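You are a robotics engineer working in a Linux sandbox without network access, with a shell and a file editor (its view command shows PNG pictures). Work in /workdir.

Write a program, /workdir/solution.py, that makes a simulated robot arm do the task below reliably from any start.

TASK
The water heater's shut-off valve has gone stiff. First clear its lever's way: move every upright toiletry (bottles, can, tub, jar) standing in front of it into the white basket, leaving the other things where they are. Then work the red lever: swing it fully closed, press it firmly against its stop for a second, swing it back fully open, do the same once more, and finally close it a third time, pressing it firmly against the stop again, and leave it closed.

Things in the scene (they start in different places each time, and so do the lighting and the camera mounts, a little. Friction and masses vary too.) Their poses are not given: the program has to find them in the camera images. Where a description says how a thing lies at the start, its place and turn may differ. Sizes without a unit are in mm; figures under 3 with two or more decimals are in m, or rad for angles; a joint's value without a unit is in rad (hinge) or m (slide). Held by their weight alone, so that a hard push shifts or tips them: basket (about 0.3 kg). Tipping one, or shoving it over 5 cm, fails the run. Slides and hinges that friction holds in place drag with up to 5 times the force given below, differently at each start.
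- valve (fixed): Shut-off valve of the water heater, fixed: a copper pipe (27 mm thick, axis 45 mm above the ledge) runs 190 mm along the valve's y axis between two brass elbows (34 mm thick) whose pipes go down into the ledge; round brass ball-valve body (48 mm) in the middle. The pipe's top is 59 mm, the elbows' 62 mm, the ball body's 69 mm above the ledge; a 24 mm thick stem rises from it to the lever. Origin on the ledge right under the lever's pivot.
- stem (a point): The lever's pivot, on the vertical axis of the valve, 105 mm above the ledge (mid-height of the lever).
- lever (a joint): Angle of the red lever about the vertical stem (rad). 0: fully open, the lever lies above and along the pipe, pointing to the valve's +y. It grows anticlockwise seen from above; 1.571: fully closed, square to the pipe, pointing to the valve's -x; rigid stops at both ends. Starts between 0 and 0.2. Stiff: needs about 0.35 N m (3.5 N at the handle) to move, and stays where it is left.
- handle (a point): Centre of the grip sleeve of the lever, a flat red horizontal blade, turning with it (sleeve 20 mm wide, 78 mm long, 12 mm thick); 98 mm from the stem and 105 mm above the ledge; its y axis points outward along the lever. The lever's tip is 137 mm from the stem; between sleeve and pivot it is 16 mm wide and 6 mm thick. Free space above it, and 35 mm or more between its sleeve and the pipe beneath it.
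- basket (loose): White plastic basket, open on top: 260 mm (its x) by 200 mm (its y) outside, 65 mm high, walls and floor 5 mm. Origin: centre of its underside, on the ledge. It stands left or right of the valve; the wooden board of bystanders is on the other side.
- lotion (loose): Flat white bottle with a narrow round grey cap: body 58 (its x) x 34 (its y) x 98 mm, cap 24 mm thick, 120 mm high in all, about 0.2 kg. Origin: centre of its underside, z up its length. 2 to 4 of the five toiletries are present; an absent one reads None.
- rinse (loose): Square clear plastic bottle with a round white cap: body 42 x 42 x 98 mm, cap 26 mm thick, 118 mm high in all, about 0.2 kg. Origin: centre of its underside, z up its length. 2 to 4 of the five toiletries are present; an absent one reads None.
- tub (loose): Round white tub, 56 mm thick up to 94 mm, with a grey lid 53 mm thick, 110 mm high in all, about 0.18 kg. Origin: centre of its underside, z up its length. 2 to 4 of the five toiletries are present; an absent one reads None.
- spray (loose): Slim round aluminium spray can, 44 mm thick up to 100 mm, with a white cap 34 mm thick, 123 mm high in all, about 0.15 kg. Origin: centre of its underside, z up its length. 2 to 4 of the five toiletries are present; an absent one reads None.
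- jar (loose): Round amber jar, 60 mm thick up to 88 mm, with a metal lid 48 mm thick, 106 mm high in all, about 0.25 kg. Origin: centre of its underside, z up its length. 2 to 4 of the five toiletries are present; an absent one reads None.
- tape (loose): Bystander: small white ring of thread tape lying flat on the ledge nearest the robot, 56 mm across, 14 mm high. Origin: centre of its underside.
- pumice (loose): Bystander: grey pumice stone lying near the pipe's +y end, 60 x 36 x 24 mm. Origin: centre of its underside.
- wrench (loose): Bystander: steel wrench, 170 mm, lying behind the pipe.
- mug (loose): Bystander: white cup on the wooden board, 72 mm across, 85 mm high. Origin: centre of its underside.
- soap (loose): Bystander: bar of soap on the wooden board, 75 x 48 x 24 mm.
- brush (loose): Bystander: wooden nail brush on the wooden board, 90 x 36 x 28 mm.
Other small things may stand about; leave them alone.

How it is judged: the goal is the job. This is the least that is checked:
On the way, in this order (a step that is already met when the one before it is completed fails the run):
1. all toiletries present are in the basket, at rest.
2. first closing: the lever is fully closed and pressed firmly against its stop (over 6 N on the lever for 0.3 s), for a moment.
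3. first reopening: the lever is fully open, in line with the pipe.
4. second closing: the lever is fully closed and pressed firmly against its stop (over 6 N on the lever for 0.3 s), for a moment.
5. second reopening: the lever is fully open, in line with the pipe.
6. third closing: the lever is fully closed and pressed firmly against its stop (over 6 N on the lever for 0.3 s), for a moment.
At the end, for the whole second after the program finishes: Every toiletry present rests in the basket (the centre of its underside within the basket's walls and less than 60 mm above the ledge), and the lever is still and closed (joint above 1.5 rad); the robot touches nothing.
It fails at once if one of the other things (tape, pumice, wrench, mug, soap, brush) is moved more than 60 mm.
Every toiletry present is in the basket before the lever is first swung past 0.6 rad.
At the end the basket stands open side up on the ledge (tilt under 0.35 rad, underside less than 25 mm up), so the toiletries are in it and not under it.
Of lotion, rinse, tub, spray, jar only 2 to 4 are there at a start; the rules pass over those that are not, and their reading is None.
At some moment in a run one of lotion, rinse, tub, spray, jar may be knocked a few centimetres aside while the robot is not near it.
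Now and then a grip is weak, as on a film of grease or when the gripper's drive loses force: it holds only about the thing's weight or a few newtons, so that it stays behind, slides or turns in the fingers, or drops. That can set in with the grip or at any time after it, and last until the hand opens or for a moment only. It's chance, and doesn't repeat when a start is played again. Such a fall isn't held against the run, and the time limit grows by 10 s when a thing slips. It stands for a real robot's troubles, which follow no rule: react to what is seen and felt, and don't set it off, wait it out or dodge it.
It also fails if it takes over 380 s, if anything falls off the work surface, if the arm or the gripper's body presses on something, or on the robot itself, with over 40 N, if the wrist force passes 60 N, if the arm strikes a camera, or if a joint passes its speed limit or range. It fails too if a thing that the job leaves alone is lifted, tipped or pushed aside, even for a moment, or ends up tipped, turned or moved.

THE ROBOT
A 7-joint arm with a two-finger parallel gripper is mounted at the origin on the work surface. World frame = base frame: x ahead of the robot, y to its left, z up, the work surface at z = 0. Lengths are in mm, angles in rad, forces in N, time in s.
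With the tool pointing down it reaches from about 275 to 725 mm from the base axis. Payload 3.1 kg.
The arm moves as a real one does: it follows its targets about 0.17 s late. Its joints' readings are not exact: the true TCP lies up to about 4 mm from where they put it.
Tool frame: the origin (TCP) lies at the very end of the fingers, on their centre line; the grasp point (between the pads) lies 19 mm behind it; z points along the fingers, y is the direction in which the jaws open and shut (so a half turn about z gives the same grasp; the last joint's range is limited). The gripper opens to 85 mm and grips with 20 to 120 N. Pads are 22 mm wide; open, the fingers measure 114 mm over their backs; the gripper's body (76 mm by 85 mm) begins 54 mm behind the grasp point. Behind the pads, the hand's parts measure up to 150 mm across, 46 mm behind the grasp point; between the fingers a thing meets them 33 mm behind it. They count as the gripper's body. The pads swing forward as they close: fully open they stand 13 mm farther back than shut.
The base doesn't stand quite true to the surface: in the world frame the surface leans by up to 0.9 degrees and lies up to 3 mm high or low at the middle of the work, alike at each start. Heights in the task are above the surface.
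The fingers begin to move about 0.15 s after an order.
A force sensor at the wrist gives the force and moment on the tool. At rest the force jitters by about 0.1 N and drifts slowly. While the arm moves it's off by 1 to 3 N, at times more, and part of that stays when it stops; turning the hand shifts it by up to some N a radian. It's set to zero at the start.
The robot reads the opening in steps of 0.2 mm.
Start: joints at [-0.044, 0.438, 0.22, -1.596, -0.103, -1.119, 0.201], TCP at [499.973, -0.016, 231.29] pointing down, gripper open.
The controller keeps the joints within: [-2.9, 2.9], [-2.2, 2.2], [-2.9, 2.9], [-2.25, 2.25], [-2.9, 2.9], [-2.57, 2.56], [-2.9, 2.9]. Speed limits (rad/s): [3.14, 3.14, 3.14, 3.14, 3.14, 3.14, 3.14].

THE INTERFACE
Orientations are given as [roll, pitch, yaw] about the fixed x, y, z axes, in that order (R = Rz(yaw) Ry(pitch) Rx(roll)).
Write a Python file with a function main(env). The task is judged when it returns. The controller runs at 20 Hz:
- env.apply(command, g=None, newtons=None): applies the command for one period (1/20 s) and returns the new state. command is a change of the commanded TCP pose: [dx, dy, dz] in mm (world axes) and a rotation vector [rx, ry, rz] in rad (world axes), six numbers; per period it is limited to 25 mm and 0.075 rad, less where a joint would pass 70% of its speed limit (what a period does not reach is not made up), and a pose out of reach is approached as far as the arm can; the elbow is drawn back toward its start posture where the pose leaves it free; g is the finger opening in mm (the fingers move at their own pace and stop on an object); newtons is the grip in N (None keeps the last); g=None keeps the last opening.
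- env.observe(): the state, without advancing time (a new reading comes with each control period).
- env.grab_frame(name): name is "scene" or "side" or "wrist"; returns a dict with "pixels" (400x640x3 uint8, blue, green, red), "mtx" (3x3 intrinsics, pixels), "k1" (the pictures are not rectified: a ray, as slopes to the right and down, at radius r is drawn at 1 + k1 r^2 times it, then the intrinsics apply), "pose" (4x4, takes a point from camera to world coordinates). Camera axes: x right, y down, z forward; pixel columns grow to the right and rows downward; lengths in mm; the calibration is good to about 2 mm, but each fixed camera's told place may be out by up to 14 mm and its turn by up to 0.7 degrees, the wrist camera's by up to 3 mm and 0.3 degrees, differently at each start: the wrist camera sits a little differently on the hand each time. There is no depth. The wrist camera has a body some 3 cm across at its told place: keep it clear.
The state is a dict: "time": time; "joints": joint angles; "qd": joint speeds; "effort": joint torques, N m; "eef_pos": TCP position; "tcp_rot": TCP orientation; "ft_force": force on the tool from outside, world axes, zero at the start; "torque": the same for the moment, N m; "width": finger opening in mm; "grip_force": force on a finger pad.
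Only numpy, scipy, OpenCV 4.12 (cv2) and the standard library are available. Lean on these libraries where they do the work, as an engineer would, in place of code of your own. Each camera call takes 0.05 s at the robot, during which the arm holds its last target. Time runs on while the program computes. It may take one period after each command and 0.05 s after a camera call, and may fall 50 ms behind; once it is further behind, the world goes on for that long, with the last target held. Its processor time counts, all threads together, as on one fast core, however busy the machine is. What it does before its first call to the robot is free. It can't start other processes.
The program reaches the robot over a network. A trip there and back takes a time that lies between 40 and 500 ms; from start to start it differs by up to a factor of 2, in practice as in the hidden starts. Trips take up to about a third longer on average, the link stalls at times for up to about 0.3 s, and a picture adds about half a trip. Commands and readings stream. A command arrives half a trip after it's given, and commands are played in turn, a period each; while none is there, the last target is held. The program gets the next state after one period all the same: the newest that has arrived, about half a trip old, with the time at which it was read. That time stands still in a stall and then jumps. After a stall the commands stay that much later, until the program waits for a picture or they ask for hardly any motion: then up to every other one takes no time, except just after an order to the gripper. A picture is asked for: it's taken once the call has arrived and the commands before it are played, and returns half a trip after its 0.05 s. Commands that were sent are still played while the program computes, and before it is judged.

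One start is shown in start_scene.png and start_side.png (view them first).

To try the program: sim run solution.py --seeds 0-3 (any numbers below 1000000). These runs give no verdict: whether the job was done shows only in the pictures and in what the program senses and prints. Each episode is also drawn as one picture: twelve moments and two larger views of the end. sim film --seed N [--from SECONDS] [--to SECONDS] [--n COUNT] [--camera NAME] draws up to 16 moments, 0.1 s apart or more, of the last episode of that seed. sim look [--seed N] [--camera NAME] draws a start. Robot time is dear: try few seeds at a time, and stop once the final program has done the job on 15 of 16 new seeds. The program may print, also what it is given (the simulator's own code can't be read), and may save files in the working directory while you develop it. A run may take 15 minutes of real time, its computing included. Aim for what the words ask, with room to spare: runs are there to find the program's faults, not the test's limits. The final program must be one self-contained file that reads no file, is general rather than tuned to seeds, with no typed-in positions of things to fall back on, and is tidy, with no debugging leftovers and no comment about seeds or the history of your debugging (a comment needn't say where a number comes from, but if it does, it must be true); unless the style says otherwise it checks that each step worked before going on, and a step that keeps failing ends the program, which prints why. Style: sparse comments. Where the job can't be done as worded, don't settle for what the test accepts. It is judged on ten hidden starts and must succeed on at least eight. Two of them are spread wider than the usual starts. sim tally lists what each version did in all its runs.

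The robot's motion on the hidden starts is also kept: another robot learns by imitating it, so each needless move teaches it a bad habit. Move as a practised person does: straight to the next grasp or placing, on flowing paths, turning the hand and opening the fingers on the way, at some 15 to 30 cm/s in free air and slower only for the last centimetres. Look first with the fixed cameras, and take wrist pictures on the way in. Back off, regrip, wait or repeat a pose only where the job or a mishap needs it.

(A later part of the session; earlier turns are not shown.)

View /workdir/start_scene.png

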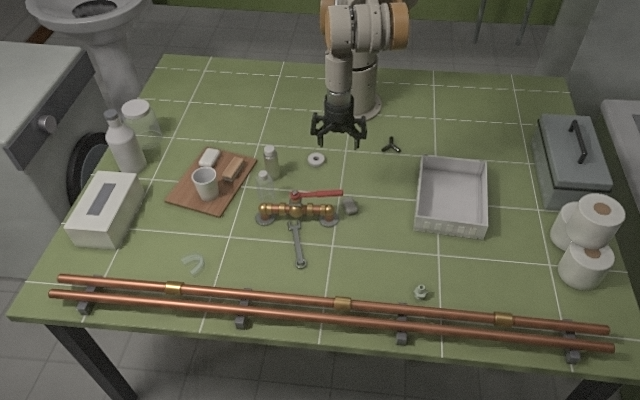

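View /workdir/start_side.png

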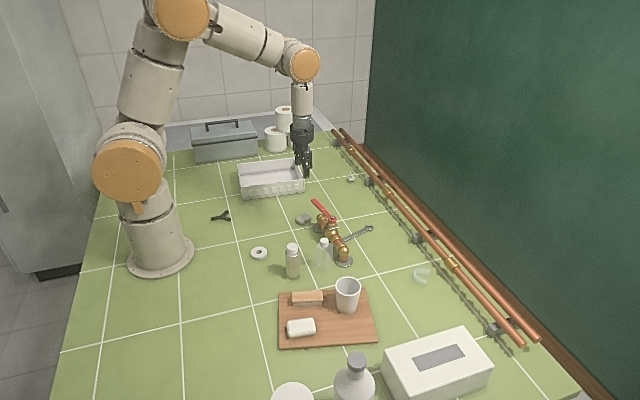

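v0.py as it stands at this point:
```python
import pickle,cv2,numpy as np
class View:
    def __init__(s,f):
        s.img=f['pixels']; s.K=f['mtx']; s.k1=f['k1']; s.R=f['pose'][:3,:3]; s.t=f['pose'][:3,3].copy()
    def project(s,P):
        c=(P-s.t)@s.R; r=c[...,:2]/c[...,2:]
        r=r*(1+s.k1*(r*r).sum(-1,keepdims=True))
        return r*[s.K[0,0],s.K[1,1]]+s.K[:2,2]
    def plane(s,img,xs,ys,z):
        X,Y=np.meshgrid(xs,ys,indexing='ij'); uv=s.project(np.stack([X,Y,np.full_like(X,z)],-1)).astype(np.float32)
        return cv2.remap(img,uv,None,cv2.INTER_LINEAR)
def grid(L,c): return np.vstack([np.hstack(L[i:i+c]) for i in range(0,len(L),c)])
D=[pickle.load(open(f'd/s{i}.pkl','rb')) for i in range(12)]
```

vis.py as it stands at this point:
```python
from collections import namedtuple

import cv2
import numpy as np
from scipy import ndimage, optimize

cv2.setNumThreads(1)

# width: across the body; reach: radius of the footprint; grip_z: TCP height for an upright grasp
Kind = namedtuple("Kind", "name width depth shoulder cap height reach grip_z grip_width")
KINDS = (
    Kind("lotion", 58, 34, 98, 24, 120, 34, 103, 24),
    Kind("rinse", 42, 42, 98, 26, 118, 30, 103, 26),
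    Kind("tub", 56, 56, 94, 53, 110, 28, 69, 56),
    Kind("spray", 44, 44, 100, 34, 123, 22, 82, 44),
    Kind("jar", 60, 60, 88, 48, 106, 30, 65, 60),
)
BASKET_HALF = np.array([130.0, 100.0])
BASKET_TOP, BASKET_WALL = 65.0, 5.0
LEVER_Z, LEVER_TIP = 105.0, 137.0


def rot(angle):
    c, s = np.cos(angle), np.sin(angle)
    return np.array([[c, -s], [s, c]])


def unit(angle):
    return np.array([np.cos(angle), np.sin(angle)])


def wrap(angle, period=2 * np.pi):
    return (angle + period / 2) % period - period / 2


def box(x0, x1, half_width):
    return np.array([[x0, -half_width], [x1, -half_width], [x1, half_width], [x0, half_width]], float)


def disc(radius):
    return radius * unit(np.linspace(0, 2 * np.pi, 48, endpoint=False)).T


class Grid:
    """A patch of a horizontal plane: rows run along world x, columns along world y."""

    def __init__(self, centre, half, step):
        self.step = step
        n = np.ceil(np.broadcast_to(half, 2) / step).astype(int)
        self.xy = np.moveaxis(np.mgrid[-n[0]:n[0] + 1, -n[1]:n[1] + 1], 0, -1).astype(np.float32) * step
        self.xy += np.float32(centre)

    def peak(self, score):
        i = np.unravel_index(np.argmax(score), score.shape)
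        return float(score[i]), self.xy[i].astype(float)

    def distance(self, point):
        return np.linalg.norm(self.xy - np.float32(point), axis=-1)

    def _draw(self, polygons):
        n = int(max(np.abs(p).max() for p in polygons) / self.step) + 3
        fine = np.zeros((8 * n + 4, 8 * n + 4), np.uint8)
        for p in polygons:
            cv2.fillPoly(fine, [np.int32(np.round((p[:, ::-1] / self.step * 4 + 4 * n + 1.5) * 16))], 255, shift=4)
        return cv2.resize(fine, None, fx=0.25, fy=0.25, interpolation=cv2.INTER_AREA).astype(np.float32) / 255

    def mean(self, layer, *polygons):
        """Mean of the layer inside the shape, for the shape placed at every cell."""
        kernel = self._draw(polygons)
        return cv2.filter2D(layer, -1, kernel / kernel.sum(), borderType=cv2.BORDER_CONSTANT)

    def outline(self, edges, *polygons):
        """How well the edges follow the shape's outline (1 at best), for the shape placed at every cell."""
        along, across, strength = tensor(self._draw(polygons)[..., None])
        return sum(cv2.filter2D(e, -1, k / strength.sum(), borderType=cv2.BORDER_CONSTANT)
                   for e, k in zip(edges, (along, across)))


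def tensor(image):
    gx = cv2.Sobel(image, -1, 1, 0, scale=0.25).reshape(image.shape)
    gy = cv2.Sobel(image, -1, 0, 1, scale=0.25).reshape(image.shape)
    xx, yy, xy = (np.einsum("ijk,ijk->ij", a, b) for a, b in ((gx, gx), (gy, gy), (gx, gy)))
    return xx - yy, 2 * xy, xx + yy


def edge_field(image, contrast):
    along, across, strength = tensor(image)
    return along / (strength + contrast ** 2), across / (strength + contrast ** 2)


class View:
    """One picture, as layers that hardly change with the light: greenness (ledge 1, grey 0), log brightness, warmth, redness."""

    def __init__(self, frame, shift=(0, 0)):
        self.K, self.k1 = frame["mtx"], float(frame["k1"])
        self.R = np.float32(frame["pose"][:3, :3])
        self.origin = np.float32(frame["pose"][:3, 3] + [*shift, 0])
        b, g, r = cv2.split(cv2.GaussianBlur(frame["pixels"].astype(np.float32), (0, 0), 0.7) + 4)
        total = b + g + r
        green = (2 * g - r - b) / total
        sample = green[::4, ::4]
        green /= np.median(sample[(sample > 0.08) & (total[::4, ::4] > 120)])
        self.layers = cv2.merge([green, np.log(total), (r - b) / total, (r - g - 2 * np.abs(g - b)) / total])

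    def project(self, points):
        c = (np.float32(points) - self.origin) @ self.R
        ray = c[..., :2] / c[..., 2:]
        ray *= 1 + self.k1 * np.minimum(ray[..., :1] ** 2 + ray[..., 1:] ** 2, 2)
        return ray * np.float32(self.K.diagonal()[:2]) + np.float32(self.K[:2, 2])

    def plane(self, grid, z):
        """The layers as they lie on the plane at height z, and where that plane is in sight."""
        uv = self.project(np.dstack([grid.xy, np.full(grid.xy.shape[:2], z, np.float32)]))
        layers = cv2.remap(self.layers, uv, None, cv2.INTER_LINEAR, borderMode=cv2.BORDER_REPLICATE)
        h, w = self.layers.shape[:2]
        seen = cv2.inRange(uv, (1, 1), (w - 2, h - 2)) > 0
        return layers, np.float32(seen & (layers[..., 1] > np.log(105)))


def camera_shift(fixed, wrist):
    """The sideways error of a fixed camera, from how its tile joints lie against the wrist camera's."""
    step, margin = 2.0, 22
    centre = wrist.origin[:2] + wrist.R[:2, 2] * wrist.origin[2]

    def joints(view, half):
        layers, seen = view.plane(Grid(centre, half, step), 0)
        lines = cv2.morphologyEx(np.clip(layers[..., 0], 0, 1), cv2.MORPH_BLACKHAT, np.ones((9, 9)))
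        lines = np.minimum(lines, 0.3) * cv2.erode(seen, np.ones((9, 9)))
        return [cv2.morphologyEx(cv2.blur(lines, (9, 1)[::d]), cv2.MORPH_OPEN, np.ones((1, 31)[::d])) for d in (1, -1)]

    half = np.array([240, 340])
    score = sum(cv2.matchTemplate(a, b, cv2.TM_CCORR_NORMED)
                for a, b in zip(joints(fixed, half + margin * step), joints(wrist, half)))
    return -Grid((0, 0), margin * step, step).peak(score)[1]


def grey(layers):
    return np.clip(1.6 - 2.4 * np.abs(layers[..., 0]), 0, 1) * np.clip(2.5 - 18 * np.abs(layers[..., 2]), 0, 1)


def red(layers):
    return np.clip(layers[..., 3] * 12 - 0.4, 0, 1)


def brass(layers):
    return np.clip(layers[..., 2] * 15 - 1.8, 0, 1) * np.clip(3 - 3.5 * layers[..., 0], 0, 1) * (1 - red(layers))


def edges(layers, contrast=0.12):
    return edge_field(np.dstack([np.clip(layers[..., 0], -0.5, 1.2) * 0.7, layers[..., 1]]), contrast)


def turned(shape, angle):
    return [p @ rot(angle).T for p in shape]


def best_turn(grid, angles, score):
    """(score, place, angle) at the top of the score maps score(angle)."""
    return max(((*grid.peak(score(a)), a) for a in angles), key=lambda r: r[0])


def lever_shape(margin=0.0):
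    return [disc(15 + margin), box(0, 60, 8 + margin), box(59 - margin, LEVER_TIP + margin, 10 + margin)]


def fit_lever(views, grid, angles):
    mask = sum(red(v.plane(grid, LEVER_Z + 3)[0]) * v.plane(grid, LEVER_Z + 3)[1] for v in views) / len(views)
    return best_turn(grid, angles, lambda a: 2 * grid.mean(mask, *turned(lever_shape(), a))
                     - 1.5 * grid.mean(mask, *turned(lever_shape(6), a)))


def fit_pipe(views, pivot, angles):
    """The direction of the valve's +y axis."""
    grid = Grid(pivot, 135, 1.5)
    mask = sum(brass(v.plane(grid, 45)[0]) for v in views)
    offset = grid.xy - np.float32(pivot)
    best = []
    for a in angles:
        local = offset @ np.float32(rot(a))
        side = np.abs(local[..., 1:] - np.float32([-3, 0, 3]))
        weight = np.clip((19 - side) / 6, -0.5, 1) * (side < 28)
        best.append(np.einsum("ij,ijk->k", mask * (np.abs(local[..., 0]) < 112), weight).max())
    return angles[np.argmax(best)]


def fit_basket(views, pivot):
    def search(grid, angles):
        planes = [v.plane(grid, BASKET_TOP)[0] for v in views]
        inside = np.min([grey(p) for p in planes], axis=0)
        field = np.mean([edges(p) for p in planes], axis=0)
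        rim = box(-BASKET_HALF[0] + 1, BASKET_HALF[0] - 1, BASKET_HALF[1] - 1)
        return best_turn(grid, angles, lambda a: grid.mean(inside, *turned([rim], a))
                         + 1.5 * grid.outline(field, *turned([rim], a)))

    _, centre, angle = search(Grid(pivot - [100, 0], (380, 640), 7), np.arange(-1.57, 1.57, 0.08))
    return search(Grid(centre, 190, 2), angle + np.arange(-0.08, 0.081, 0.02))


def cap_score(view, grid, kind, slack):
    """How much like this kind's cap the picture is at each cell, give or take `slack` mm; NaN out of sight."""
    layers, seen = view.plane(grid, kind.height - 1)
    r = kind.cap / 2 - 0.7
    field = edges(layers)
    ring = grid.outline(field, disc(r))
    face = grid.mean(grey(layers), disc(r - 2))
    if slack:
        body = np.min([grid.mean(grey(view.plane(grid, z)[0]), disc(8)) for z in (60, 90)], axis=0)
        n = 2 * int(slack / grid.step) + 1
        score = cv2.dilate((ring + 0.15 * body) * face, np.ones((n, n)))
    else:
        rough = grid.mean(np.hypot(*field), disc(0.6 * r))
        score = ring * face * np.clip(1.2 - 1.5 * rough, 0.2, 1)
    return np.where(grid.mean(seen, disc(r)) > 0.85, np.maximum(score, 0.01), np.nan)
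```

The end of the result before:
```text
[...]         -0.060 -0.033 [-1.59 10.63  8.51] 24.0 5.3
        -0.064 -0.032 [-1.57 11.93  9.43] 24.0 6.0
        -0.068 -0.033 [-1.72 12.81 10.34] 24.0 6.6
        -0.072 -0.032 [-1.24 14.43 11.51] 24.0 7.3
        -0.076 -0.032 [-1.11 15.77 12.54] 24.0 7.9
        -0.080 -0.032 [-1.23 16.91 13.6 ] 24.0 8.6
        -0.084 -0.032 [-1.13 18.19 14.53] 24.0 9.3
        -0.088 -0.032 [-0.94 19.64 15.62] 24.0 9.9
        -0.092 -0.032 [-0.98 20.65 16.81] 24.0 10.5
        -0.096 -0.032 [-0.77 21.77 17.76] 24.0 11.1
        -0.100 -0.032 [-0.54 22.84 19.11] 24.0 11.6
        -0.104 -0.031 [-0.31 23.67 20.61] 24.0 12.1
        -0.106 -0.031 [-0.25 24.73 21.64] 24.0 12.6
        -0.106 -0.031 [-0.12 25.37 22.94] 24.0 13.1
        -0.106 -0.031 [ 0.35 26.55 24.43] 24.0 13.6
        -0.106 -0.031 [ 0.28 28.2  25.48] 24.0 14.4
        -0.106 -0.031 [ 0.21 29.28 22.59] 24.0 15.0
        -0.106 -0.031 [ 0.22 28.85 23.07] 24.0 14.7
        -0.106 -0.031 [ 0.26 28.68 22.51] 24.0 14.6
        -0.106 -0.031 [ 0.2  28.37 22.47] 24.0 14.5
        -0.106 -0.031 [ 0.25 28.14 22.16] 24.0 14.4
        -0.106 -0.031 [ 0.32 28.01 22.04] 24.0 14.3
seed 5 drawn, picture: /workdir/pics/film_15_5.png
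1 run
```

```bash
cd /workdir; python3 - <<'E'
import pickle
from vis import *
from v0 import grid
log,fr=pickle.load(open('d/exp3.pkl','rb'))
L=[fr[i]['pixels'] for i in (0,2,5,6,7)]
l=View(fr[6]).layers; L.append(np.uint8(np.dstack([grey(l),brass(l),red(l)])*255))
cv2.imwrite('pics/a.png',grid(L,3))
E
```

View /workdir/pics/a.png

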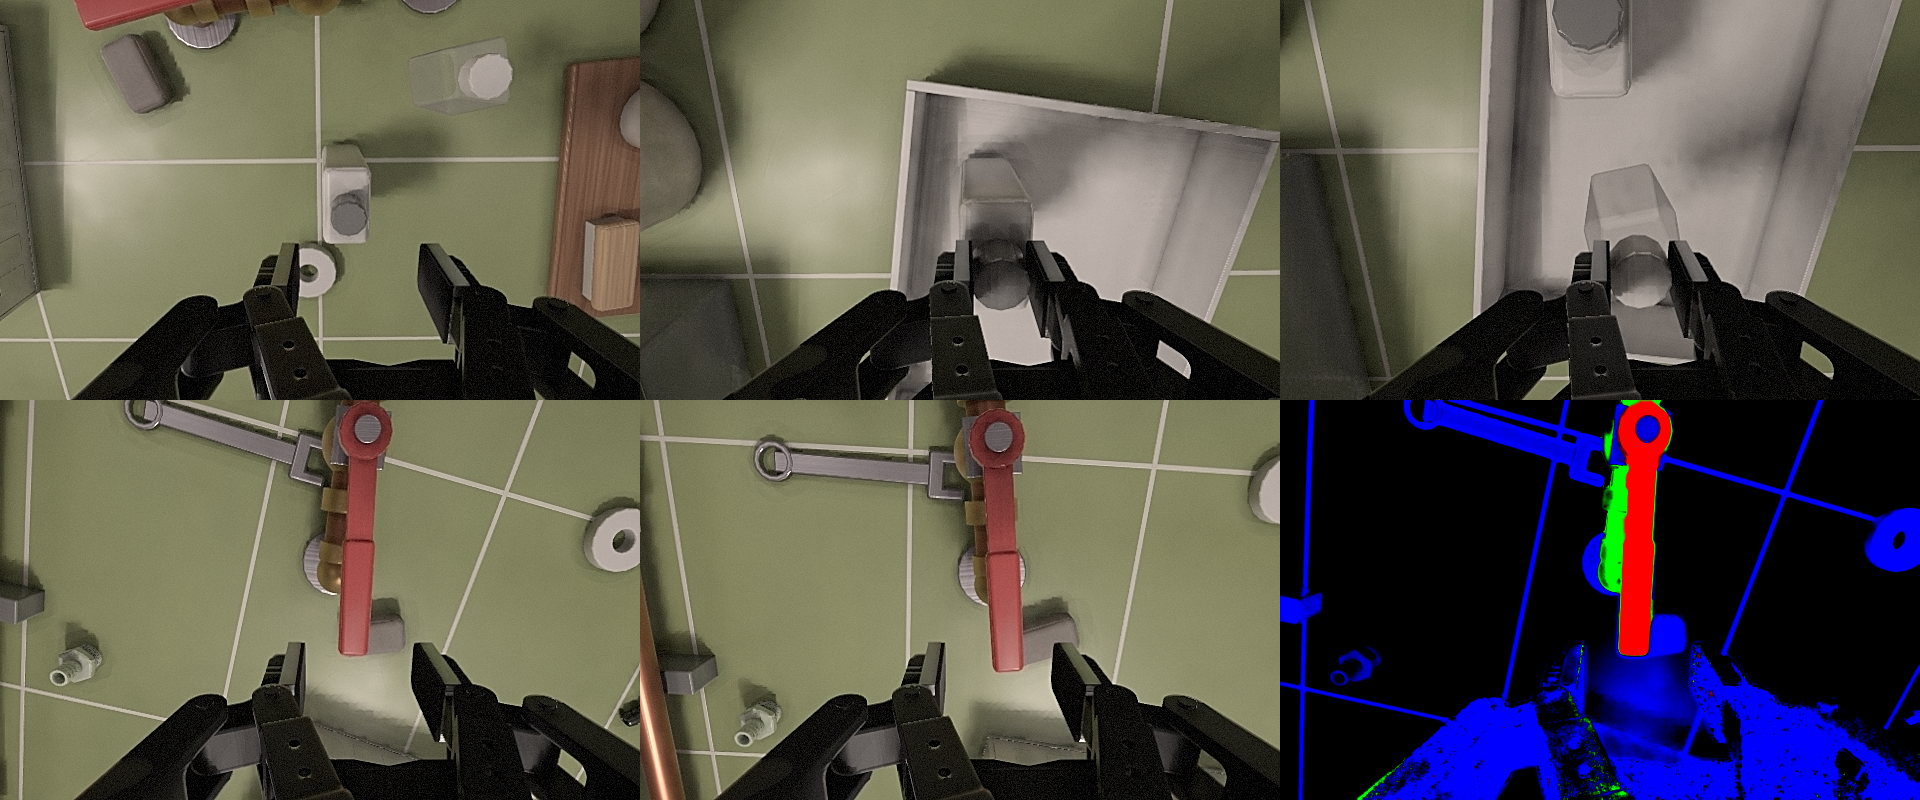

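```bash
cd /workdir; cat > solution.py <<'E'
"""Clears the toiletries into the basket, then works the valve's lever: closed, open, closed, open, closed.

Lengths are in mm, angles in rad, forces in N. The tool always points down, so a pose is (x, y, z, yaw).
"""
from collections import namedtuple
from dataclasses import dataclass

import cv2
import numpy as np
from scipy.spatial.transform import Rotation

cv2.setNumThreads(1)

# Upright, a toiletry is gripped where it is round (`grip` thick), with the TCP at `grip_z`.
Kind = namedtuple("Kind", "name width depth shoulder cap height reach grip grip_z")
KINDS = (
    Kind("lotion", 58, 34, 98, 24, 120, 34, 24, 103),
    Kind("rinse", 42, 42, 98, 26, 118, 30, 26, 103),
    Kind("tub", 56, 56, 94, 53, 110, 28, 56, 68),
    Kind("spray", 44, 44, 100, 34, 123, 22, 44, 81),
    Kind("jar", 60, 60, 88, 48, 106, 30, 60, 68),
)
BASKET_HALF, BASKET_TOP, BASKET_WALL = np.array([130.0, 100.0]), 65.0, 5.0
LEVER_Z, LEVER_TIP = 105.0, 137.0

PERIOD = 0.05
START_TCP = (499.973, -0.016, 231.29)
REACH = 725.0
HOVER_Z = 190.0
GRIP_N = 20.0
FORK_RADIUS, FORK_Z, FORK_GAP = 100.0, 90.0, 24.0
PRESS_N = 14.0
TRIES = 4


class Failed(Exception):
    pass


# ---------------------------------------------------------------- plane geometry

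def rot(angle):
    c, s = np.cos(angle), np.sin(angle)
    return np.array([[c, -s], [s, c]])


def unit(angle):
    return np.array([np.cos(angle), np.sin(angle)])


def bearing(vector):
    return np.arctan2(vector[1], vector[0])


def wrap(angle, period=2 * np.pi):
    return (angle + period / 2) % period - period / 2


def gap(a, b):
    return np.linalg.norm(a - b, axis=-1)


def box(x0, x1, half_width):
    return np.array([[x0, -half_width], [x1, -half_width], [x1, half_width], [x0, half_width]], float)


def disc(radius):
    return radius * unit(np.linspace(0, 2 * np.pi, 48, endpoint=False)).T


def turned(shape, angle):
    return [polygon @ rot(angle).T for polygon in shape]


def posts(a, b, radius, level):
    """A row of upright cylinders (x, y, radius, level) from a to b; level is an obstacle's top or a mover's bottom."""
    xy = np.linspace(a, b, int(gap(a, b) / 10) + 1 + (gap(a, b) > 0))
    return np.column_stack([xy, np.full(len(xy), radius), np.full(len(xy), level)])


def clearance(movers, places, yaw, obstacles):
    """The least sideways gap between the obstacles and the movers, set down at each of the places."""
    i, j = np.nonzero(movers[:, 3, None] < obstacles[:, 3] + 5)
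    offsets = obstacles[j, :2] - movers[i, :2] @ rot(yaw).T
    gaps = gap(np.reshape(places, (-1, 1, 2)), offsets) - movers[i, 2] - obstacles[j, 2]
    return gaps.min(axis=1, initial=100.0)


def hand(opening, z):
    half = opening / 2
    side = [(0, half + 5, 12, z), (0, half + 18, 16, z + 42), (0, 57, 20, z + 58)]
    return np.array(side + [(x, -y, r, low) for x, y, r, low in side] + [(0, 0, 50, z + 72), (70, 15, 24, z + 115)])


# ---------------------------------------------------------------- pictures

class Grid:
    """A patch of a horizontal plane, on which shapes are matched: rows run along x, columns along y."""

    def __init__(self, centre, half, step):
        self.step = step
        n = np.ceil(np.broadcast_to(half, 2) / step).astype(int)
        cells = np.moveaxis(np.mgrid[-n[0]:n[0] + 1, -n[1]:n[1] + 1], 0, -1)
        self.xy = np.float32(cells * step + centre)

    def peak(self, score):
        cell = np.unravel_index(np.argmax(score), score.shape)
        return float(score[cell]), self.xy[cell].astype(float)

    def best_turn(self, angles, score):
        """(score, place, angle) at the top of the maps score(angle)."""
        return max(((*self.peak(score(a)), a) for a in angles), key=lambda found: found[0])

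    def _draw(self, shape):
        n = int(max(np.abs(polygon).max() for polygon in shape) / self.step) + 3
        fine = np.zeros((8 * n + 4, 8 * n + 4), np.uint8)
        for polygon in shape:
            corners = polygon[:, ::-1] / self.step * 4 + 4 * n + 1.5
            cv2.fillPoly(fine, [np.int32(np.round(corners * 16))], 255, shift=4)
        return np.float32(cv2.resize(fine, None, fx=0.25, fy=0.25, interpolation=cv2.INTER_AREA)) / 255

    def mean(self, layer, shape):
        """The layer's mean inside the shape, with the shape on each cell."""
        kernel = self._draw(shape)
        return cv2.filter2D(layer, -1, kernel / kernel.sum(), borderType=cv2.BORDER_CONSTANT)

    def outline(self, field, shape):
        """How well the edge field follows the shape's outline (1 at best), with the shape on each cell."""
        *kernels, strength = structure_tensor(self._draw(shape)[..., None])
        return sum(cv2.filter2D(f, -1, k / strength.sum(), borderType=cv2.BORDER_CONSTANT)
                   for f, k in zip(field, kernels))


class View:
    """A picture as four layers: greenness (ledge 1, grey 0), log brightness, warmth and redness."""

    def __init__(self, frame, shift=(0, 0), pose=None):
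        pose = frame["pose"] if pose is None else pose
        self.K, self.k1 = np.float32(frame["mtx"]), float(frame["k1"])
        self.R, self.origin = np.float32(pose[:3, :3]), np.float32(pose[:3, 3] + [*shift, 0])
        b, g, r = cv2.split(cv2.GaussianBlur(np.float32(frame["pixels"]), (0, 0), 0.7) + 4)
        total = b + g + r
        green = (2 * g - r - b) / total
        ledge = green[::4, ::4][(green[::4, ::4] > 0.08) & (total[::4, ::4] > 120)]
        green /= np.median(ledge) if ledge.size > 500 else 0.15
        self.layers = cv2.merge([green, np.log(total), (r - b) / total, (r - g - 2 * np.abs(g - b)) / total])

    def project(self, points):
        c = (np.float32(points) - self.origin) @ self.R
        ray = c[..., :2] / c[..., 2:]
        ray *= 1 + self.k1 * np.minimum(ray[..., :1] ** 2 + ray[..., 1:] ** 2, 2)
        return ray * self.K.diagonal()[:2] + self.K[:2, 2]

    def plane(self, grid, z):
        """The layers as they lie on the plane at height z, and where it is in the picture and not behind the black hand."""
        uv = self.project(np.dstack([grid.xy, np.full(grid.xy.shape[:2], z, np.float32)]))
        layers = cv2.remap(self.layers, uv, None, cv2.INTER_LINEAR, borderMode=cv2.BORDER_REPLICATE)
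        h, w = self.layers.shape[:2]
        framed = cv2.inRange(uv, (1, 1), (w - 2, h - 2)) > 0
        return layers, np.float32(framed & (layers[..., 1] > np.log(105)))


def structure_tensor(image):
    gx = cv2.Sobel(image, -1, 1, 0, scale=0.25).reshape(image.shape)
    gy = cv2.Sobel(image, -1, 0, 1, scale=0.25).reshape(image.shape)
    xx, yy, xy = (np.einsum("ijk,ijk->ij", a, b) for a, b in ((gx, gx), (gy, gy), (gx, gy)))
    return xx - yy, 2 * xy, xx + yy


def edges(layers, contrast=0.12):
    """Edge directions as doubled-angle vectors, which near length 1 above the given contrast."""
    *field, strength = structure_tensor(np.dstack([np.clip(layers[..., 0], -0.5, 1.2) * 0.7, layers[..., 1]]))
    return [f / (strength + contrast ** 2) for f in field]


def grey(layers):
    return np.clip(1.6 - 2.4 * np.abs(layers[..., 0]), 0, 1) * np.clip(2.5 - 18 * np.abs(layers[..., 2]), 0, 1)


def red(layers):
    return np.clip(layers[..., 3] * 12 - 0.4, 0, 1)


def brass(layers):
    return np.clip(layers[..., 2] * 15 - 1.8, 0, 1) * np.clip(3 - 3.5 * layers[..., 0], 0, 1) * (1 - red(layers))


def camera_shift(fixed, wrist):
    """The sideways correction of a fixed camera that lays its tile joints over the wrist camera's."""
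    step, margin, half = 2.0, 44.0, np.array([240, 340])
    centre = wrist.origin[:2] + wrist.R[:2, 2] * wrist.origin[2]

    def joints(view, extent):
        layers, seen = view.plane(Grid(centre, extent, step), 0)
        lines = cv2.morphologyEx(np.clip(layers[..., 0], 0, 1), cv2.MORPH_BLACKHAT, np.ones((9, 9)))
        lines = np.minimum(lines, 0.3) * cv2.erode(seen, np.ones((9, 9)))
        return [cv2.morphologyEx(cv2.blur(lines, (9, 1)[::d]), cv2.MORPH_OPEN, np.ones((1, 31)[::d]))
                for d in (1, -1)]

    score = sum(cv2.matchTemplate(a, b, cv2.TM_CCORR_NORMED)
                for a, b in zip(joints(fixed, half + margin), joints(wrist, half)))
    return -Grid((0, 0), margin, step).peak(score)[1]


def fit_lever(views, grid, angles):
    """(score, pivot, direction) of the red lever."""
    def shape(margin):
        return [disc(15 + margin), box(0, 60, 8 + margin), box(59 - margin, LEVER_TIP + margin, 10 + margin)]

    mask = np.mean([red(layers) * seen for layers, seen in (v.plane(grid, LEVER_Z + 3) for v in views)], axis=0)
    return grid.best_turn(angles, lambda a: 2 * grid.mean(mask, turned(shape(0), a))
                          - 1.5 * grid.mean(mask, turned(shape(6), a)))


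def fit_pipe(views, pivot, angles):
    """The direction of the pipe under the pivot."""
    grid = Grid(pivot, 135, 1.5)
    mask = sum(brass(v.plane(grid, 45)[0]) for v in views)

    def score(angle):
        local = (grid.xy - np.float32(pivot)) @ np.float32(rot(angle))
        side = np.abs(local[..., 1:] - np.float32([-3, 0, 3]))
        weight = np.clip((19 - side) / 6, -0.5, 1) * (side < 28)
        return np.einsum("ij,ijk->k", mask * (np.abs(local[..., 0]) < 112), weight).max()

    return max(angles, key=score)


def fit_basket(views, grid, angles):
    """(score, centre, yaw) of the basket's rim."""
    planes = [v.plane(grid, BASKET_TOP)[0] for v in views]
    inside = np.min([grey(p) for p in planes], axis=0)
    field = np.mean([edges(p) for p in planes], axis=0)
    rim = [box(1 - BASKET_HALF[0], BASKET_HALF[0] - 1, BASKET_HALF[1] - 1)]
    return grid.best_turn(angles, lambda a: grid.mean(inside, turned(rim, a))
                          + 1.5 * grid.outline(field, turned(rim, a)))


def cap_score(view, grid, kind, slack=0.0):
    """How much the picture looks like this kind standing on each cell; NaN where its cap would be out of sight.

    A distant camera gets some slack in place, and counts a grey body under the cap as well.
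    """
    layers, seen = view.plane(grid, kind.height - 1)
    radius = kind.cap / 2 - 0.7
    field = edges(layers)
    ring = grid.outline(field, [disc(radius)])
    face = grid.mean(grey(layers), [disc(radius - 2)])
    if slack:
        body = np.min([grid.mean(grey(view.plane(grid, z)[0]), [disc(8)]) for z in (60, 90)], axis=0)
        n = 2 * int(slack / grid.step) + 1
        score = cv2.dilate((ring + 0.15 * body) * face, np.ones((n, n)))
    else:
        rough = grid.mean(np.hypot(*field), [disc(0.6 * radius)])
        score = ring * face * np.clip(1.2 - 1.5 * rough, 0.2, 1)
    return np.where(grid.mean(seen, [disc(radius)]) > 0.85, np.maximum(score, 0.01), np.nan)


def standing_score(fixed, wrist, grid, kind):
    """The cap's score over all cameras. Low things that mimic a cap in one picture don't line up in the others."""
    near = np.nan_to_num(cap_score(wrist, grid, kind), nan=0.4) if wrist else 0.4
    scene, side = (np.nan_to_num(cap_score(v, grid, kind, slack=4.5), nan=0.12) for v in fixed)
    return (near ** 2 * scene * side) ** 0.25


def held_slide(view, kind):
    """(score, how far the toiletry has slid down in the fingers), from a view posed relative to the TCP."""
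    grid = Grid((0, 0), kind.cap / 2 + 10, 0.7)
    near = (np.abs(grid.xy) < (2.5, 5)).all(axis=-1)
    top = kind.height - 1 - kind.grip_z
    rings = [(grid.outline(edges(view.plane(grid, top - slide)[0], 0.06), [disc(kind.cap / 2 - 0.7)])[near].max(), slide)
             for slide in np.arange(-6, top, 2.0)]
    return max(rings)


# ---------------------------------------------------------------- motion

def rounded(points, radius=50.0):
    """The polyline with its corners rounded, sampled about every millimetre."""
    corners = [points[0]]
    for point in points[1:]:
        if gap(point, corners[-1]) > 0.5:
            corners.append(point)
    curve, t = [points[0]], np.linspace(0, 1, 40)[:, None]
    for i in range(1, len(corners) - 1):
        a, b, c = corners[i - 1:i + 2]
        p = b + (a - b) * min(radius / gap(a, b), 0.9 if i == 1 else 0.5)
        q = b + (c - b) * min(radius / gap(c, b), 0.9 if i == len(corners) - 2 else 0.5)
        curve.append((1 - t) ** 2 * p + 2 * t * (1 - t) * b + t ** 2 * q)
    curve = np.vstack(curve + [points[-1]])
    along = np.r_[0, np.cumsum(gap(curve[1:], curve[:-1]))]
    s = np.linspace(0, along[-1], int(along[-1]) + 40)
    return np.column_stack([np.interp(s, along, c) for c in curve.T])


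def timed(poses, speed, accel=800.0, turn_rate=1.2):
    """The poses of a path resampled to one a period, from rest to rest, within the speed given for each."""
    arm = 60.0
    scaled = poses * [1, 1, 1, arm]
    ds = np.maximum(gap(scaled[1:], scaled[:-1]), 1e-6)
    s = np.r_[0, np.cumsum(ds)]
    heading = np.gradient(scaled, s, axis=0)
    bend = np.linalg.norm(np.gradient(heading, s, axis=0), axis=1)
    v2 = np.minimum(speed, turn_rate * arm / (np.abs(heading[:, 3]) + 1e-6)) ** 2
    v2 = np.minimum(v2, 1.3 * accel / (bend + 1e-6))
    v2[[0, -1]] = 0
    ramp = 2 * accel * s
    rising = np.minimum.accumulate(v2 - ramp) + ramp
    falling = np.minimum.accumulate((v2 + ramp)[::-1])[::-1] - ramp
    v = np.sqrt(np.minimum(rising, falling).clip(0))
    t = np.r_[0, np.cumsum(2 * ds / (v[1:] + v[:-1] + 1e-3))]
    ticks = np.linspace(0, t[-1], int(t[-1] / PERIOD) + 2)[1:]
    return np.column_stack([np.interp(ticks, t, c) for c in poses.T])


class Arm:
    def __init__(self, env):
        self.env, self.state = env, env.observe()
        self.pose = np.array([*START_TCP, 0.0])
        self.order = (None, None)

    @property
    def tcp(self):
        return np.array(self.state["eef_pos"])

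    @property
    def force(self):
        return np.array(self.state["ft_force"])

    @property
    def width(self):
        return self.state["width"]

    def fingers(self, opening, newtons=GRIP_N):
        """The order goes out with the next step."""
        self.order = (float(opening), newtons)

    def step(self, pose):
        dx, dy, dz, dyaw = pose - self.pose
        self.state = self.env.apply([dx, dy, dz, 0, 0, dyaw], *self.order)
        self.pose, self.order = np.array(pose), (None, None)

    def play(self, poses, stop=None):
        """False if stop() broke the motion off."""
        for pose in poses:
            self.step(pose)
            if stop and stop():
                return False
        return True

    def wait(self, seconds, stop=None):
        return self.play([self.pose] * round(seconds / PERIOD), stop)

    def move(self, *points, yaw=None, speed=260.0, gentle=0.0, stop=None):
        """Flow through the points, turning on the way and slowing for the last `gentle` mm."""
        path = rounded([self.pose[:3], *np.array(points, float)])
        left = np.linspace(gap(path[1:], path[:-1]).sum(), 0, len(path))
        u = np.linspace(0, 1, len(path))
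        turn = 0 if yaw is None else yaw - self.pose[3]
        poses = np.column_stack([path, self.pose[3] + turn * u * u * (3 - 2 * u)])
        return self.play(timed(poses, np.where(left < gentle, 60.0, speed)), stop)

    def bumped(self, newtons=12.0):
        """A stop test for a force that wasn't there before."""
        before = self.force
        return lambda: gap(self.force, before) > newtons

    def resync(self):
        """At rest and unloaded: take over the measured place if the controller has cut some motion short."""
        if gap(self.tcp, self.pose[:3]) > 8:
            self.pose[:3] = self.tcp


# ---------------------------------------------------------------- the things

@dataclass(eq=False)
class Toiletry:
    kind: Kind
    xy: np.ndarray
    axis: float = None  # direction from base to cap while it lies; None while it stands
    across: float = None  # its width as it lies
    tries: int = 0
    handled: bool = False

    @property
    def grip(self):
        return self.kind.grip if self.axis is None else self.across

    @property
    def grip_z(self):
        return self.kind.grip_z if self.axis is None else 9.0

    def body(self):
        k = self.kind
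        if self.axis is None:
            return np.array([(*self.xy, k.reach, k.shoulder), (*self.xy, k.cap / 2, k.height)])
        ends = np.outer([self.across / 2 - k.shoulder / 2 - 5, k.height - k.shoulder / 2 - self.across / 2 + 5], unit(self.axis))
        return posts(*(self.xy + ends), self.across / 2 + 2, k.width + k.depth - self.across)


@dataclass
class Basket:
    centre: np.ndarray
    yaw: float

    def depth_inside(self, xy):
        """How far the points lie inside the walls' outer faces; negative outside."""
        return (BASKET_HALF - np.abs((xy - self.centre) @ rot(self.yaw))).min(axis=-1)

    def body(self):
        half = BASKET_HALF - BASKET_WALL / 2
        corners = box(-half[0], half[0], half[1]) @ rot(self.yaw).T + self.centre
        return np.vstack([posts(corners[i - 1], corners[i], 3, BASKET_TOP) for i in range(4)])


@dataclass
class Valve:
    pivot: np.ndarray
    pipe: float  # direction of the open lever
    lever: float

    def body(self):
        return np.vstack([posts(self.pivot - 95 * unit(self.pipe), self.pivot + 95 * unit(self.pipe), 20, 66),
                          posts(self.pivot, self.pivot + (LEVER_TIP - 8) * unit(self.lever), 12, LEVER_Z + 6),
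                          (*self.pivot, 24, LEVER_Z + 15)])

    def fork_pose(self, angle):
        return np.array([*(self.pivot + FORK_RADIUS * unit(angle)), FORK_Z, angle - np.pi])


def look_alikes(kind):
    """The kinds that are gripped the same way; only the measured grip tells them apart for sure."""
    return [k for k in KINDS if k.grip_z == kind.grip_z]


# ---------------------------------------------------------------- the job

class Job:
    def __init__(self, env):
        self.env, self.arm = env, Arm(env)
        self.waiting, self.stowed, self.phantoms = [], [], []
        self.survey()

    def wrist(self):
        return View(self.env.grab_frame("wrist"))

    def fixed(self):
        return [View(self.env.grab_frame(name), shift) for name, shift in self.shifts.items()]

    def survey(self):
        frames = {name: self.env.grab_frame(name) for name in ("scene", "side")}
        frame = self.env.grab_frame("wrist")
        wrist = View(frame)
        self.shifts = {name: camera_shift(View(f), wrist) for name, f in frames.items()}
        self.first_views = views = [View(f, self.shifts[name]) for name, f in frames.items()]

        state, tool = self.env.observe(), np.eye(4)
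        tool[:3, :3] = Rotation.from_euler("xyz", state["tcp_rot"]).as_matrix()
        tool[:3, 3] = state["eef_pos"]
        self.camera_on_hand = np.diag([1, -1, -1, 1]) @ np.linalg.inv(tool) @ frame["pose"]

        within_reach = Grid((0.75 * REACH, 0), (0.4 * REACH, 0.55 * REACH), 4)
        _, pivot, lever = fit_lever(views, within_reach, np.pi / 2 + np.arange(-0.9, 1.1, 0.08))
        score, pivot, lever = fit_lever(views, Grid(pivot, 165, 2), lever + np.arange(-0.08, 0.09, 0.02))
        if score < 0.08:
            raise Failed("the red lever is not in sight")
        self.valve = Valve(pivot, fit_pipe(views, pivot, lever + np.arange(-0.3, 0.1, 0.01)), lever)

        _, centre, yaw = fit_basket(views, Grid(pivot - [100, 0], (380, 700), 7), np.arange(-1.57, 1.57, 0.08))
        score, centre, yaw = fit_basket(views, Grid(centre, 190, 2), yaw + np.arange(-0.08, 0.09, 0.02))
        if score < 1.1:
            raise Failed("the basket is not in sight")
        self.basket = Basket(centre, yaw)
        self.spot_toiletries(views, wrist)
        print("survey", self.valve, self.basket, score)

    def spot_toiletries(self, views, wrist=None):
        """Adds those standing in front of the valve to the waiting list."""
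        ahead = unit(self.valve.pipe + np.pi / 2)
        grid = Grid(self.valve.pivot + 135 * ahead, (165, 215), 1.5)
        local = (grid.xy - self.valve.pivot) @ rot(self.valve.pipe + np.pi / 2)
        free = (local[..., 0] > 35) & (np.abs(local[..., 1]) < 175) & (self.basket.depth_inside(grid.xy) < -15)
        for xy in self.phantoms:
            free &= gap(grid.xy, xy) > 15
        kinds = [k for k in KINDS if k not in [t.kind for t in self.stowed]]
        scores = [standing_score(views, wrist, grid, k) for k in kinds]
        while len(self.waiting) < len(kinds):
            score, xy, kind = max((*grid.peak(s * free), k) for s, k in zip(scores, kinds))
            print("spot", kind.name, round(score, 2), xy.round(1))
            if score < 0.33:
                break
            self.waiting.append(Toiletry(kind, xy))
            free &= gap(grid.xy, xy) > 50

    def obstacles(self, but=None):
        things = [self.valve, self.basket, *self.waiting, *self.stowed]
        return np.vstack([thing.body() for thing in things if thing is not but])

    def clear_the_way(self):
        while self.waiting or len(self.stowed) < 2:
            if not self.waiting:
                raise Failed(f"found only {len(self.stowed)} toiletries")
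            item = max(self.waiting, key=lambda t: self.basket.depth_inside(t.xy))
            item.tries += 1
            if item.tries > TRIES + 2:
                raise Failed(f"the {item.kind.name} would not go into the basket")
            if self.approach(item) and self.grasp(item):
                self.stow(item)

    def travel(self, xy, z, yaw):
        """Up out from between things, then across to a place above them."""
        here = self.arm.pose
        rise = [(*here[:2], HOVER_Z)] if here[2] < HOVER_Z - 40 else []
        if not self.arm.move(*rise, (*xy, z), yaw=yaw, stop=self.arm.bumped(25)):
            raise Failed("the hand ran into something on its way")

    def grasp_plan(self, item):
        """(yaw, opening) with room for the fingers and little turning."""
        opening = min(max(k.grip for k in look_alikes(item.kind)) + 22, 85)
        yaws = bearing(item.xy) + np.arange(-1.9, 1.91, 0.1)
        yaws = np.append(yaws, np.clip(self.arm.pose[3], yaws[0], yaws[-1]))
        movers, obstacles = hand(opening, item.grip_z), self.obstacles(but=item)

        def merit(yaw):
            room = clearance(movers, item.xy, yaw, obstacles)[0]
            return min(room, 14) - 4 * abs(yaw - self.arm.pose[3]) - 2 * abs(wrap(yaw - self.basket.yaw, np.pi))

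        return max(yaws, key=merit), opening

    def refine(self, item, view):
        """Moves the item to where this wrist picture shows it; False if it doesn't."""
        grid = Grid(item.xy, 105, 1.0)
        shift = gap(grid.xy, item.xy)
        free = shift < 70
        for other in self.waiting + self.stowed:
            if other is not item:
                free &= gap(grid.xy, other.xy) > 30
        prior = free * np.where(shift < 12, 1.0, 0.8)
        score, xy, kind = max((*grid.peak(np.nan_to_num(cap_score(view, grid, k)) * prior), k)
                              for k in look_alikes(item.kind))
        print("refine", item.kind.name, kind.name, round(score, 2), (xy - item.xy).round(1))
        if score > 0.42:
            item.xy, item.kind = xy, item.kind if item.handled else kind
        return score > 0.42

    def approach(self, item):
        yaw, opening = self.grasp_plan(item)
        if self.arm.pose[2] < HOVER_Z - 40:
            self.travel(item.xy, HOVER_Z, yaw)
        else:
            self.arm.fingers(opening)
            self.travel(item.xy, HOVER_Z, yaw)
        view = self.wrist()
        if not self.refine(item, view):
            return self.search(item)
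        return True

    def search(self, item):
        self.travel(item.xy, 270, self.arm.pose[3])
        self.arm.wait(0.5)
        self.wrist(), self.fixed()
        print("SEARCH", item.kind.name, item.xy)
        self.waiting.remove(item)
        self.stowed.append(item)
        return False

    def grasp(self, item):
        arm = self.arm
        yaw, opening = self.grasp_plan(item)
        arm.fingers(opening)
        above = [(*item.xy, item.kind.height + 35)]
        if not arm.move(*above, (*item.xy, item.grip_z), yaw=yaw, gentle=10, stop=arm.bumped()):
            print("bump")
            return False
        arm.wait(0.1)
        arm.fingers(0)
        arm.wait(1.5, lambda: arm.state["grip_force"] > 0.6 * GRIP_N or arm.width < item.grip - 12)
        arm.wait(PERIOD)
        kind = min(look_alikes(item.kind), key=lambda k: abs(k.grip - 1 - arm.width))
        print("grip", item.kind.name, kind.name, arm.width, arm.state["grip_force"], arm.force.round(1), (arm.tcp - arm.pose[:3]).round(1))
        if abs(kind.grip - arm.width) > 5:
            self.let_go(opening)
            return False
        item.kind, item.handled = kind, True
        return True

    def let_go(self, opening):
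        self.arm.fingers(opening)
        self.arm.wait(0.25)

    def free_slot(self, item):
        """(place, yaw) in the basket: clear of the walls and the others, far side first, within easy reach."""
        arm = self.arm
        places = Grid((0, 0), BASKET_HALF - 30, 7).xy.reshape(-1, 2) @ rot(self.basket.yaw).T + self.basket.centre
        load = item.body()
        load[:, :2] = (load[:, :2] - item.xy) @ rot(arm.pose[3])
        load[:, 3] = 0
        movers = np.vstack([load, hand(item.grip + 14, item.grip_z + BASKET_WALL)])
        obstacles = np.vstack([thing.body() for thing in (self.basket, *self.stowed)])
        corner = np.abs((places - self.basket.centre) @ rot(self.basket.yaw)).sum(axis=1)
        siting = 0.02 * gap(places, item.xy) + 0.03 * corner - 0.3 * (gap(places, 0) - REACH + 35).clip(0)
        options = []
        for yaw in arm.pose[3] + np.arange(-4, 5) * np.pi / 8:
            if abs(yaw - bearing(self.basket.centre)) < 2.2:
                room = clearance(movers, places, yaw, obstacles)
                merit = np.minimum(room, 15) + siting - 2 * abs(yaw - arm.pose[3])
                options.append((merit.max(), places[merit.argmax()], yaw, room[merit.argmax()]))
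        _, place, yaw, room = max(options, key=lambda option: option[0])
        print("slot", place.round(), round(yaw, 2), round(room, 1))
        return place, yaw

    def stow(self, item):
        arm = self.arm
        place, yaw = self.free_slot(item)
        obstacles = self.obstacles(but=item)
        track = np.linspace(item.xy, place, 40)[:, None]
        passed = gap(track, obstacles[:, :2]).min(axis=0) < obstacles[:, 2] + item.kind.reach + 12
        carry_z = item.grip_z + obstacles[passed, 3].max(initial=BASKET_TOP) + 30
        floor_z = item.grip_z + BASKET_WALL
        held = arm.width

        def slipped():
            return arm.width < held - 8

        if not arm.move((*item.xy, carry_z), (*place, carry_z), (*place, floor_z + 50), yaw=yaw, stop=slipped):
            print("LOST", arm.state["time"], arm.tcp.round(), arm.width)
            item.xy = arm.tcp[:2]
            arm.fingers(70)
            return self.search(item)
        score, slide = held_slide(View(self.env.grab_frame("wrist"), pose=self.camera_on_hand), item.kind)
        print("slide", item.kind.name, round(score, 2), slide, arm.width)
        arm.move((*place, floor_z + 5), gentle=10)
        arm.wait(0.1)
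        self.let_go(item.grip + 14)
        item.xy = place
        self.waiting.remove(item)
        self.stowed.append(item)
        if not self.waiting:
            self.spot_toiletries(self.fixed())

    def engage_lever(self):
        """Straddles the sleeve. The fingers leave it some play, so that it can slide along them as it swings."""
        arm, valve = self.arm, self.valve
        self.travel(valve.pivot + 85 * unit(valve.lever), HOVER_Z, valve.lever - np.pi)
        arm.fingers(48)
        view = self.wrist()
        grid = Grid(valve.pivot + 50 * unit(valve.lever), 130, 1.0)
        score, pivot, lever = fit_lever([view], grid, valve.lever + np.arange(-0.07, 0.071, 0.01))
        print("lever", round(score, 2), pivot - valve.pivot, lever - valve.lever)
        if score < 0.4:
            raise Failed("the lever is not where it was seen")
        valve.pivot, valve.lever = pivot, lever
        *xy, z, yaw = valve.fork_pose(lever)
        arm.move((*xy, z + 60), (*xy, z), yaw=yaw, gentle=10)
        self.zero = arm.force
        arm.fingers(FORK_GAP, 60)
        arm.wait(0.25)

    def stroke(self, sense, goal, extra, seconds):
        """Swings the lever to a stop and pushes `extra` N harder than its drag for a while."""
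        arm, valve = self.arm, self.valve
        readings = []

        def feel():
            angle = valve.pipe + wrap(bearing(arm.tcp[:2] - valve.pivot) - valve.pipe)
            readings.append((angle, -sense * (arm.force - self.zero)[:2] @ unit(angle + np.pi / 2)))

        arc = np.array([valve.fork_pose(a) for a in np.linspace(arm.pose[3] + np.pi, goal, 120)])
        arm.play(timed(arc, 150.0, accel=500.0), feel)
        drag = np.median([push for _, push in readings[-12:-2]])
        firm = 0
        for i in range(160):
            goal += sense * np.clip(2e-4 * (drag + extra - readings[-1][1]), -0.004, 0.004) * (i > 4)
            arm.step(valve.fork_pose(goal))
            feel()
            firm = firm + 1 if readings[-1][1] > drag + 0.65 * extra else 0
            if firm * PERIOD >= seconds:
                break
        print("stroke", sense, "drag", round(drag, 1), "n", i, "F", round(readings[-1][1], 1), arm.force.round(1), "at", round(readings[-1][0] - valve.pipe, 3), "cmd", round(goal - valve.pipe, 3), arm.width, round(arm.state["time"], 1))
        return goal, readings[-1][0]

    def work_the_lever(self):
        self.engage_lever()
        closed, stop = self.stroke(1, self.valve.pipe + np.pi / 2 + 0.01, PRESS_N, 1.0)
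        opened = stop - np.pi / 2 - 0.035
        for _ in range(2):
            opened, _ = self.stroke(-1, opened, 6.0, 0.1)
            closed, _ = self.stroke(1, closed, PRESS_N, 1.0)
        self.let_go(48)
        self.arm.move((*self.arm.pose[:2], HOVER_Z))


def main(env):
    try:
        job = Job(env)
        job.clear_the_way()
        job.work_the_lever()
        print("Done: the toiletries are in the basket and the valve is closed.")
    except Failed as why:
        print("Stopped:", why)
E
cat > rec.txt <<'E'


_main = main
def main(env):
    import pickle, time, zlib
    np.set_printoptions(suppress=True, precision=2, linewidth=200)
    class Rec:
        frames, log = [], []
        held = 0; hold = 0; last = None; count = 0
        def observe(s): return env.observe()
        def grab_frame(s, n):
            f = env.grab_frame(n); s.frames.append((n, len(s.log), f)); return f
        def apply(s, c, g=None, n=None):
            if g is not None:
                if g == 0 and s.last != 0: s.count += 1; s.held = 0
                s.last = g
            if s.last == 0:
                s.held += 1
                if DROPS.get(s.count) == s.held: g = min(85, s.log[-1][2]['width'] + 12); s.hold = 6; print('inject drop')
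            if s.hold:
                s.hold -= 1
                if s.hold == 0: g = s.last
            st = env.apply(c, g, n); s.log.append((c, g, st)); return st
    r = Rec()
    try: _main(r)
    finally:
        fn = '/workdir/d/run_%d.pkl' % int(time.time() * 1e6 % 1e12)
        pickle.dump((r.frames, r.log), open(fn, 'wb')); print(fn)
E
cat > go.sh <<'E'
#!/bin/bash
# usage: go.sh seeds [drops-expr]
cd /workdir; (cat solution.py; echo "DROPS = ${2:-dict()}"; cat rec.txt) > dev.py
sim run dev.py --seeds $1 > o.txt 2>&1
python3 - <<'P'
import re,os
t=open('/workdir/o.txt').read()
for blk in re.split(r'(?=^seed \d+:)',t,flags=re.M):
    m=re.match(r'seed (\d+):.*?(/workdir/d/run_\d+.pkl)',blk,re.S)
    if m:
        k=0
        while os.path.exists(f'/workdir/d/r{m[1]}_{k}.pkl'): k+=1
        os.rename(m[2],f'/workdir/d/r{m[1]}_{k}.pkl'); t=t.replace(m[2],f'r{m[1]}_{k}.pkl')
print(t)
P
E
chmod +x go.sh; ./go.sh 0-3
```

```text
seed 0: stopped at 1.07 s: the program stopped with an error, or used up its computing time (1.07 s)
  peaks (forces smoothed over 0.04 s; joint_speed as a share of its limit): {'wrist_N': 0.43, 'joint_speed': 0.0}
  printed:
    Traceback (most recent call last):
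      File "/workdir/dev.py", line 726, in main
        try: _main(r)
             ~~~~~^^^
      File "/workdir/dev.py", line 695, in main
        job = Job(env)
      File "/workdir/dev.py", line 442, in __init__
        self.survey()
        ~~~~~~~~~~~^^
      File "/workdir/dev.py", line 474, in survey
        self.spot_toiletries(views, wrist)
        ~~~~~~~~~~~~~~~~~~~~^^^^^^^^^^^^^^
      File "/workdir/dev.py", line 488, in spot_toiletries
        score, xy, kind = max((*grid.peak(s * free), k) for s, k in zip(scores, kinds))
                          ~~~^^^^^^^^^^^^^^^^^^^^^^^^^^^^^^^^^^^^^^^^^^^^^^^^^^^^^^^^^^
    ValueError: The truth value of an array with more than one element is ambiguous. Use a.any() or a.all()
    spot rinse 0.71 [576.7 155.2]
    spot tub 0.68 [482.2 -17.3]
    spot jar 0.67 [504.7  68.2]
    spot spray 0.65 [492.7 171.7]
    r0_0.pkl
seed 1: ran (48.75 s, 0.98 s of it while the program computed)
  peaks (forces smoothed over 0.04 s; joint_speed as a share of its limit): {'wrist_N': 33.19, 'joint_speed': 0.4}
  printed:
    spot rinse 0.65 [543. 192.]
    spot jar 0.51 [585.   16.5]
    spot lotion 0.48 [453.  178.5]
    spot lotion 0.24 [565.5 282. ]
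    survey Valve(pivot=array([641.75, 124.  ]), pipe=np.float64(1.790796326794896), lever=np.float64(1.7907963267948959)) Basket(centre=array([ 434.75, -254.  ]), yaw=np.float64(-0.029999999999998694)) 1.7134289741516113
    refine jar jar 0.73 [1. 1.]
    grip jar jar 59.181999999999995 23.471548855304718 [-1.1 -0.2  9.1] [ 0.9 -0.1  1. ]
    slot [ 356. -301.] 0.0 15.5
    LOST 4.725 [582.  18.  95.] 49.396
    SEARCH jar [582.22  18.45]
    refine lotion lotion 0.64 [1. 1.]
    grip lotion lotion 23.067 21.73174738883972 [-0.6 -0.8  6.2] [-0.  -0.9  0.4]
    slot [ 364. -294.] 0.0 18.5
    LOST 10.4583 [452. 179. 132.] 10.718
    SEARCH lotion [452.03 179.21]
    refine rinse rinse 0.79 [1. 1.]
    grip rinse rinse 24.930999999999997 21.3746640086174 [ 0.  -0.9  3.4] [ 0.5 -0.1  0.7]
    slot [ 356. -301.] 0.0 15.5
    slide rinse 0.7 -2.0 24.930999999999997
    spot spray 0.38 [465. 168.]
    spot tub 0.36 [480.  106.5]
    refine tub jar 0.18 [-34. -18.]
    SEARCH tub [480.   106.54]
    refine spray spray 0.15 [-16. -56.]
    SEARCH spray [465.   168.04]
    lever 0.99 [5.09 5.79] 0.020000000000000018
    stroke 1 drag 9.7 n 63 F 22.8 [-13.2  20.7   1.3] at 1.606 cmd 1.694 23.999 34.9
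    stroke -1 drag 10.6 n 22 F 15.4 [-14.1  -7.8  10.9] at 0.027 cmd -0.017 23.999 37.8
    stroke 1 drag 10.3 n 27 F 24.2 [-10.5  22.9 -19.3] at 1.605 cmd 1.701 23.999 40.9
    stroke -1 drag 10.2 n 10 F 17.1 [-15.2 -10.8  11.8] at 0.027 cmd -0.024 23.999 43.2
    stroke 1 drag 9.2 n 25 F 23.8 [-10.   22.6 -19.9] at 1.605 cmd 1.699 23.999 46.3
    Done: the toiletries are in the basket and the valve is closed.
    r1_0.pkl
seed 2: stopped at 1.02 s: the program stopped with an error, or used up its computing time (1.02 s)
  peaks (forces smoothed over 0.04 s; joint_speed as a share of its limit): {'wrist_N': 0.43, 'joint_speed': 0.0}
  printed:
    Traceback (most recent call last):
      File "/workdir/dev.py", line 726, in main
        try: _main(r)
             ~~~~~^^^
      File "/workdir/dev.py", line 695, in main
        job = Job(env)
      File "/workdir/dev.py", line 442, in __init__
        self.survey()
        ~~~~~~~~~~~^^
      File "/workdir/dev.py", line 474, in survey
        self.spot_toiletries(views, wrist)
        ~~~~~~~~~~~~~~~~~~~~^^^^^^^^^^^^^^
      File "/workdir/dev.py", line 488, in spot_toiletries
        score, xy, kind = max((*grid.peak(s * free), k) for s, k in zip(scores, kinds))
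                          ~~~^^^^^^^^^^^^^^^^^^^^^^^^^^^^^^^^^^^^^^^^^^^^^^^^^^^^^^^^^^
    ValueError: The truth value of an array with more than one element is ambiguous. Use a.any() or a.all()
    spot rinse 0.67 [512.5  81. ]
    spot tub 0.63 [595.   58.5]
    spot spray 0.59 [ 469.  -100.5]
    r2_0.pkl
seed 3: stopped at 0.89 s: the program stopped with an error, or used up its computing time (0.89 s)
  peaks (forces smoothed over 0.04 s; joint_speed as a share of its limit): {'wrist_N': 0.43, 'joint_speed': 0.0}
  printed:
    Traceback (most recent call last):
      File "/workdir/dev.py", line 726, in main
        try: _main(r)
             ~~~~~^^^
      File "/workdir/dev.py", line 695, in main
        job = Job(env)
      File "/workdir/dev.py", line 442, in __init__
        self.survey()
        ~~~~~~~~~~~^^
      File "/workdir/dev.py", line 474, in survey
        self.spot_toiletries(views, wrist)
        ~~~~~~~~~~~~~~~~~~~~^^^^^^^^^^^^^^
      File "/workdir/dev.py", line 488, in spot_toiletries
        score, xy, kind = max((*grid.peak(s * free), k) for s, k in zip(scores, kinds))
                          ~~~^^^^^^^^^^^^^^^^^^^^^^^^^^^^^^^^^^^^^^^^^^^^^^^^^^^^^^^^^^
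    ValueError: The truth value of an array with more than one element is ambiguous. Use a.any() or a.all()
    spot jar 0.69 [552.2  74.8]
    spot spray 0.42 [646.7 -88.7]
    r3_0.pkl
seed 1 drawn, picture: /workdir/pics/film_19_1.png
4 run
```

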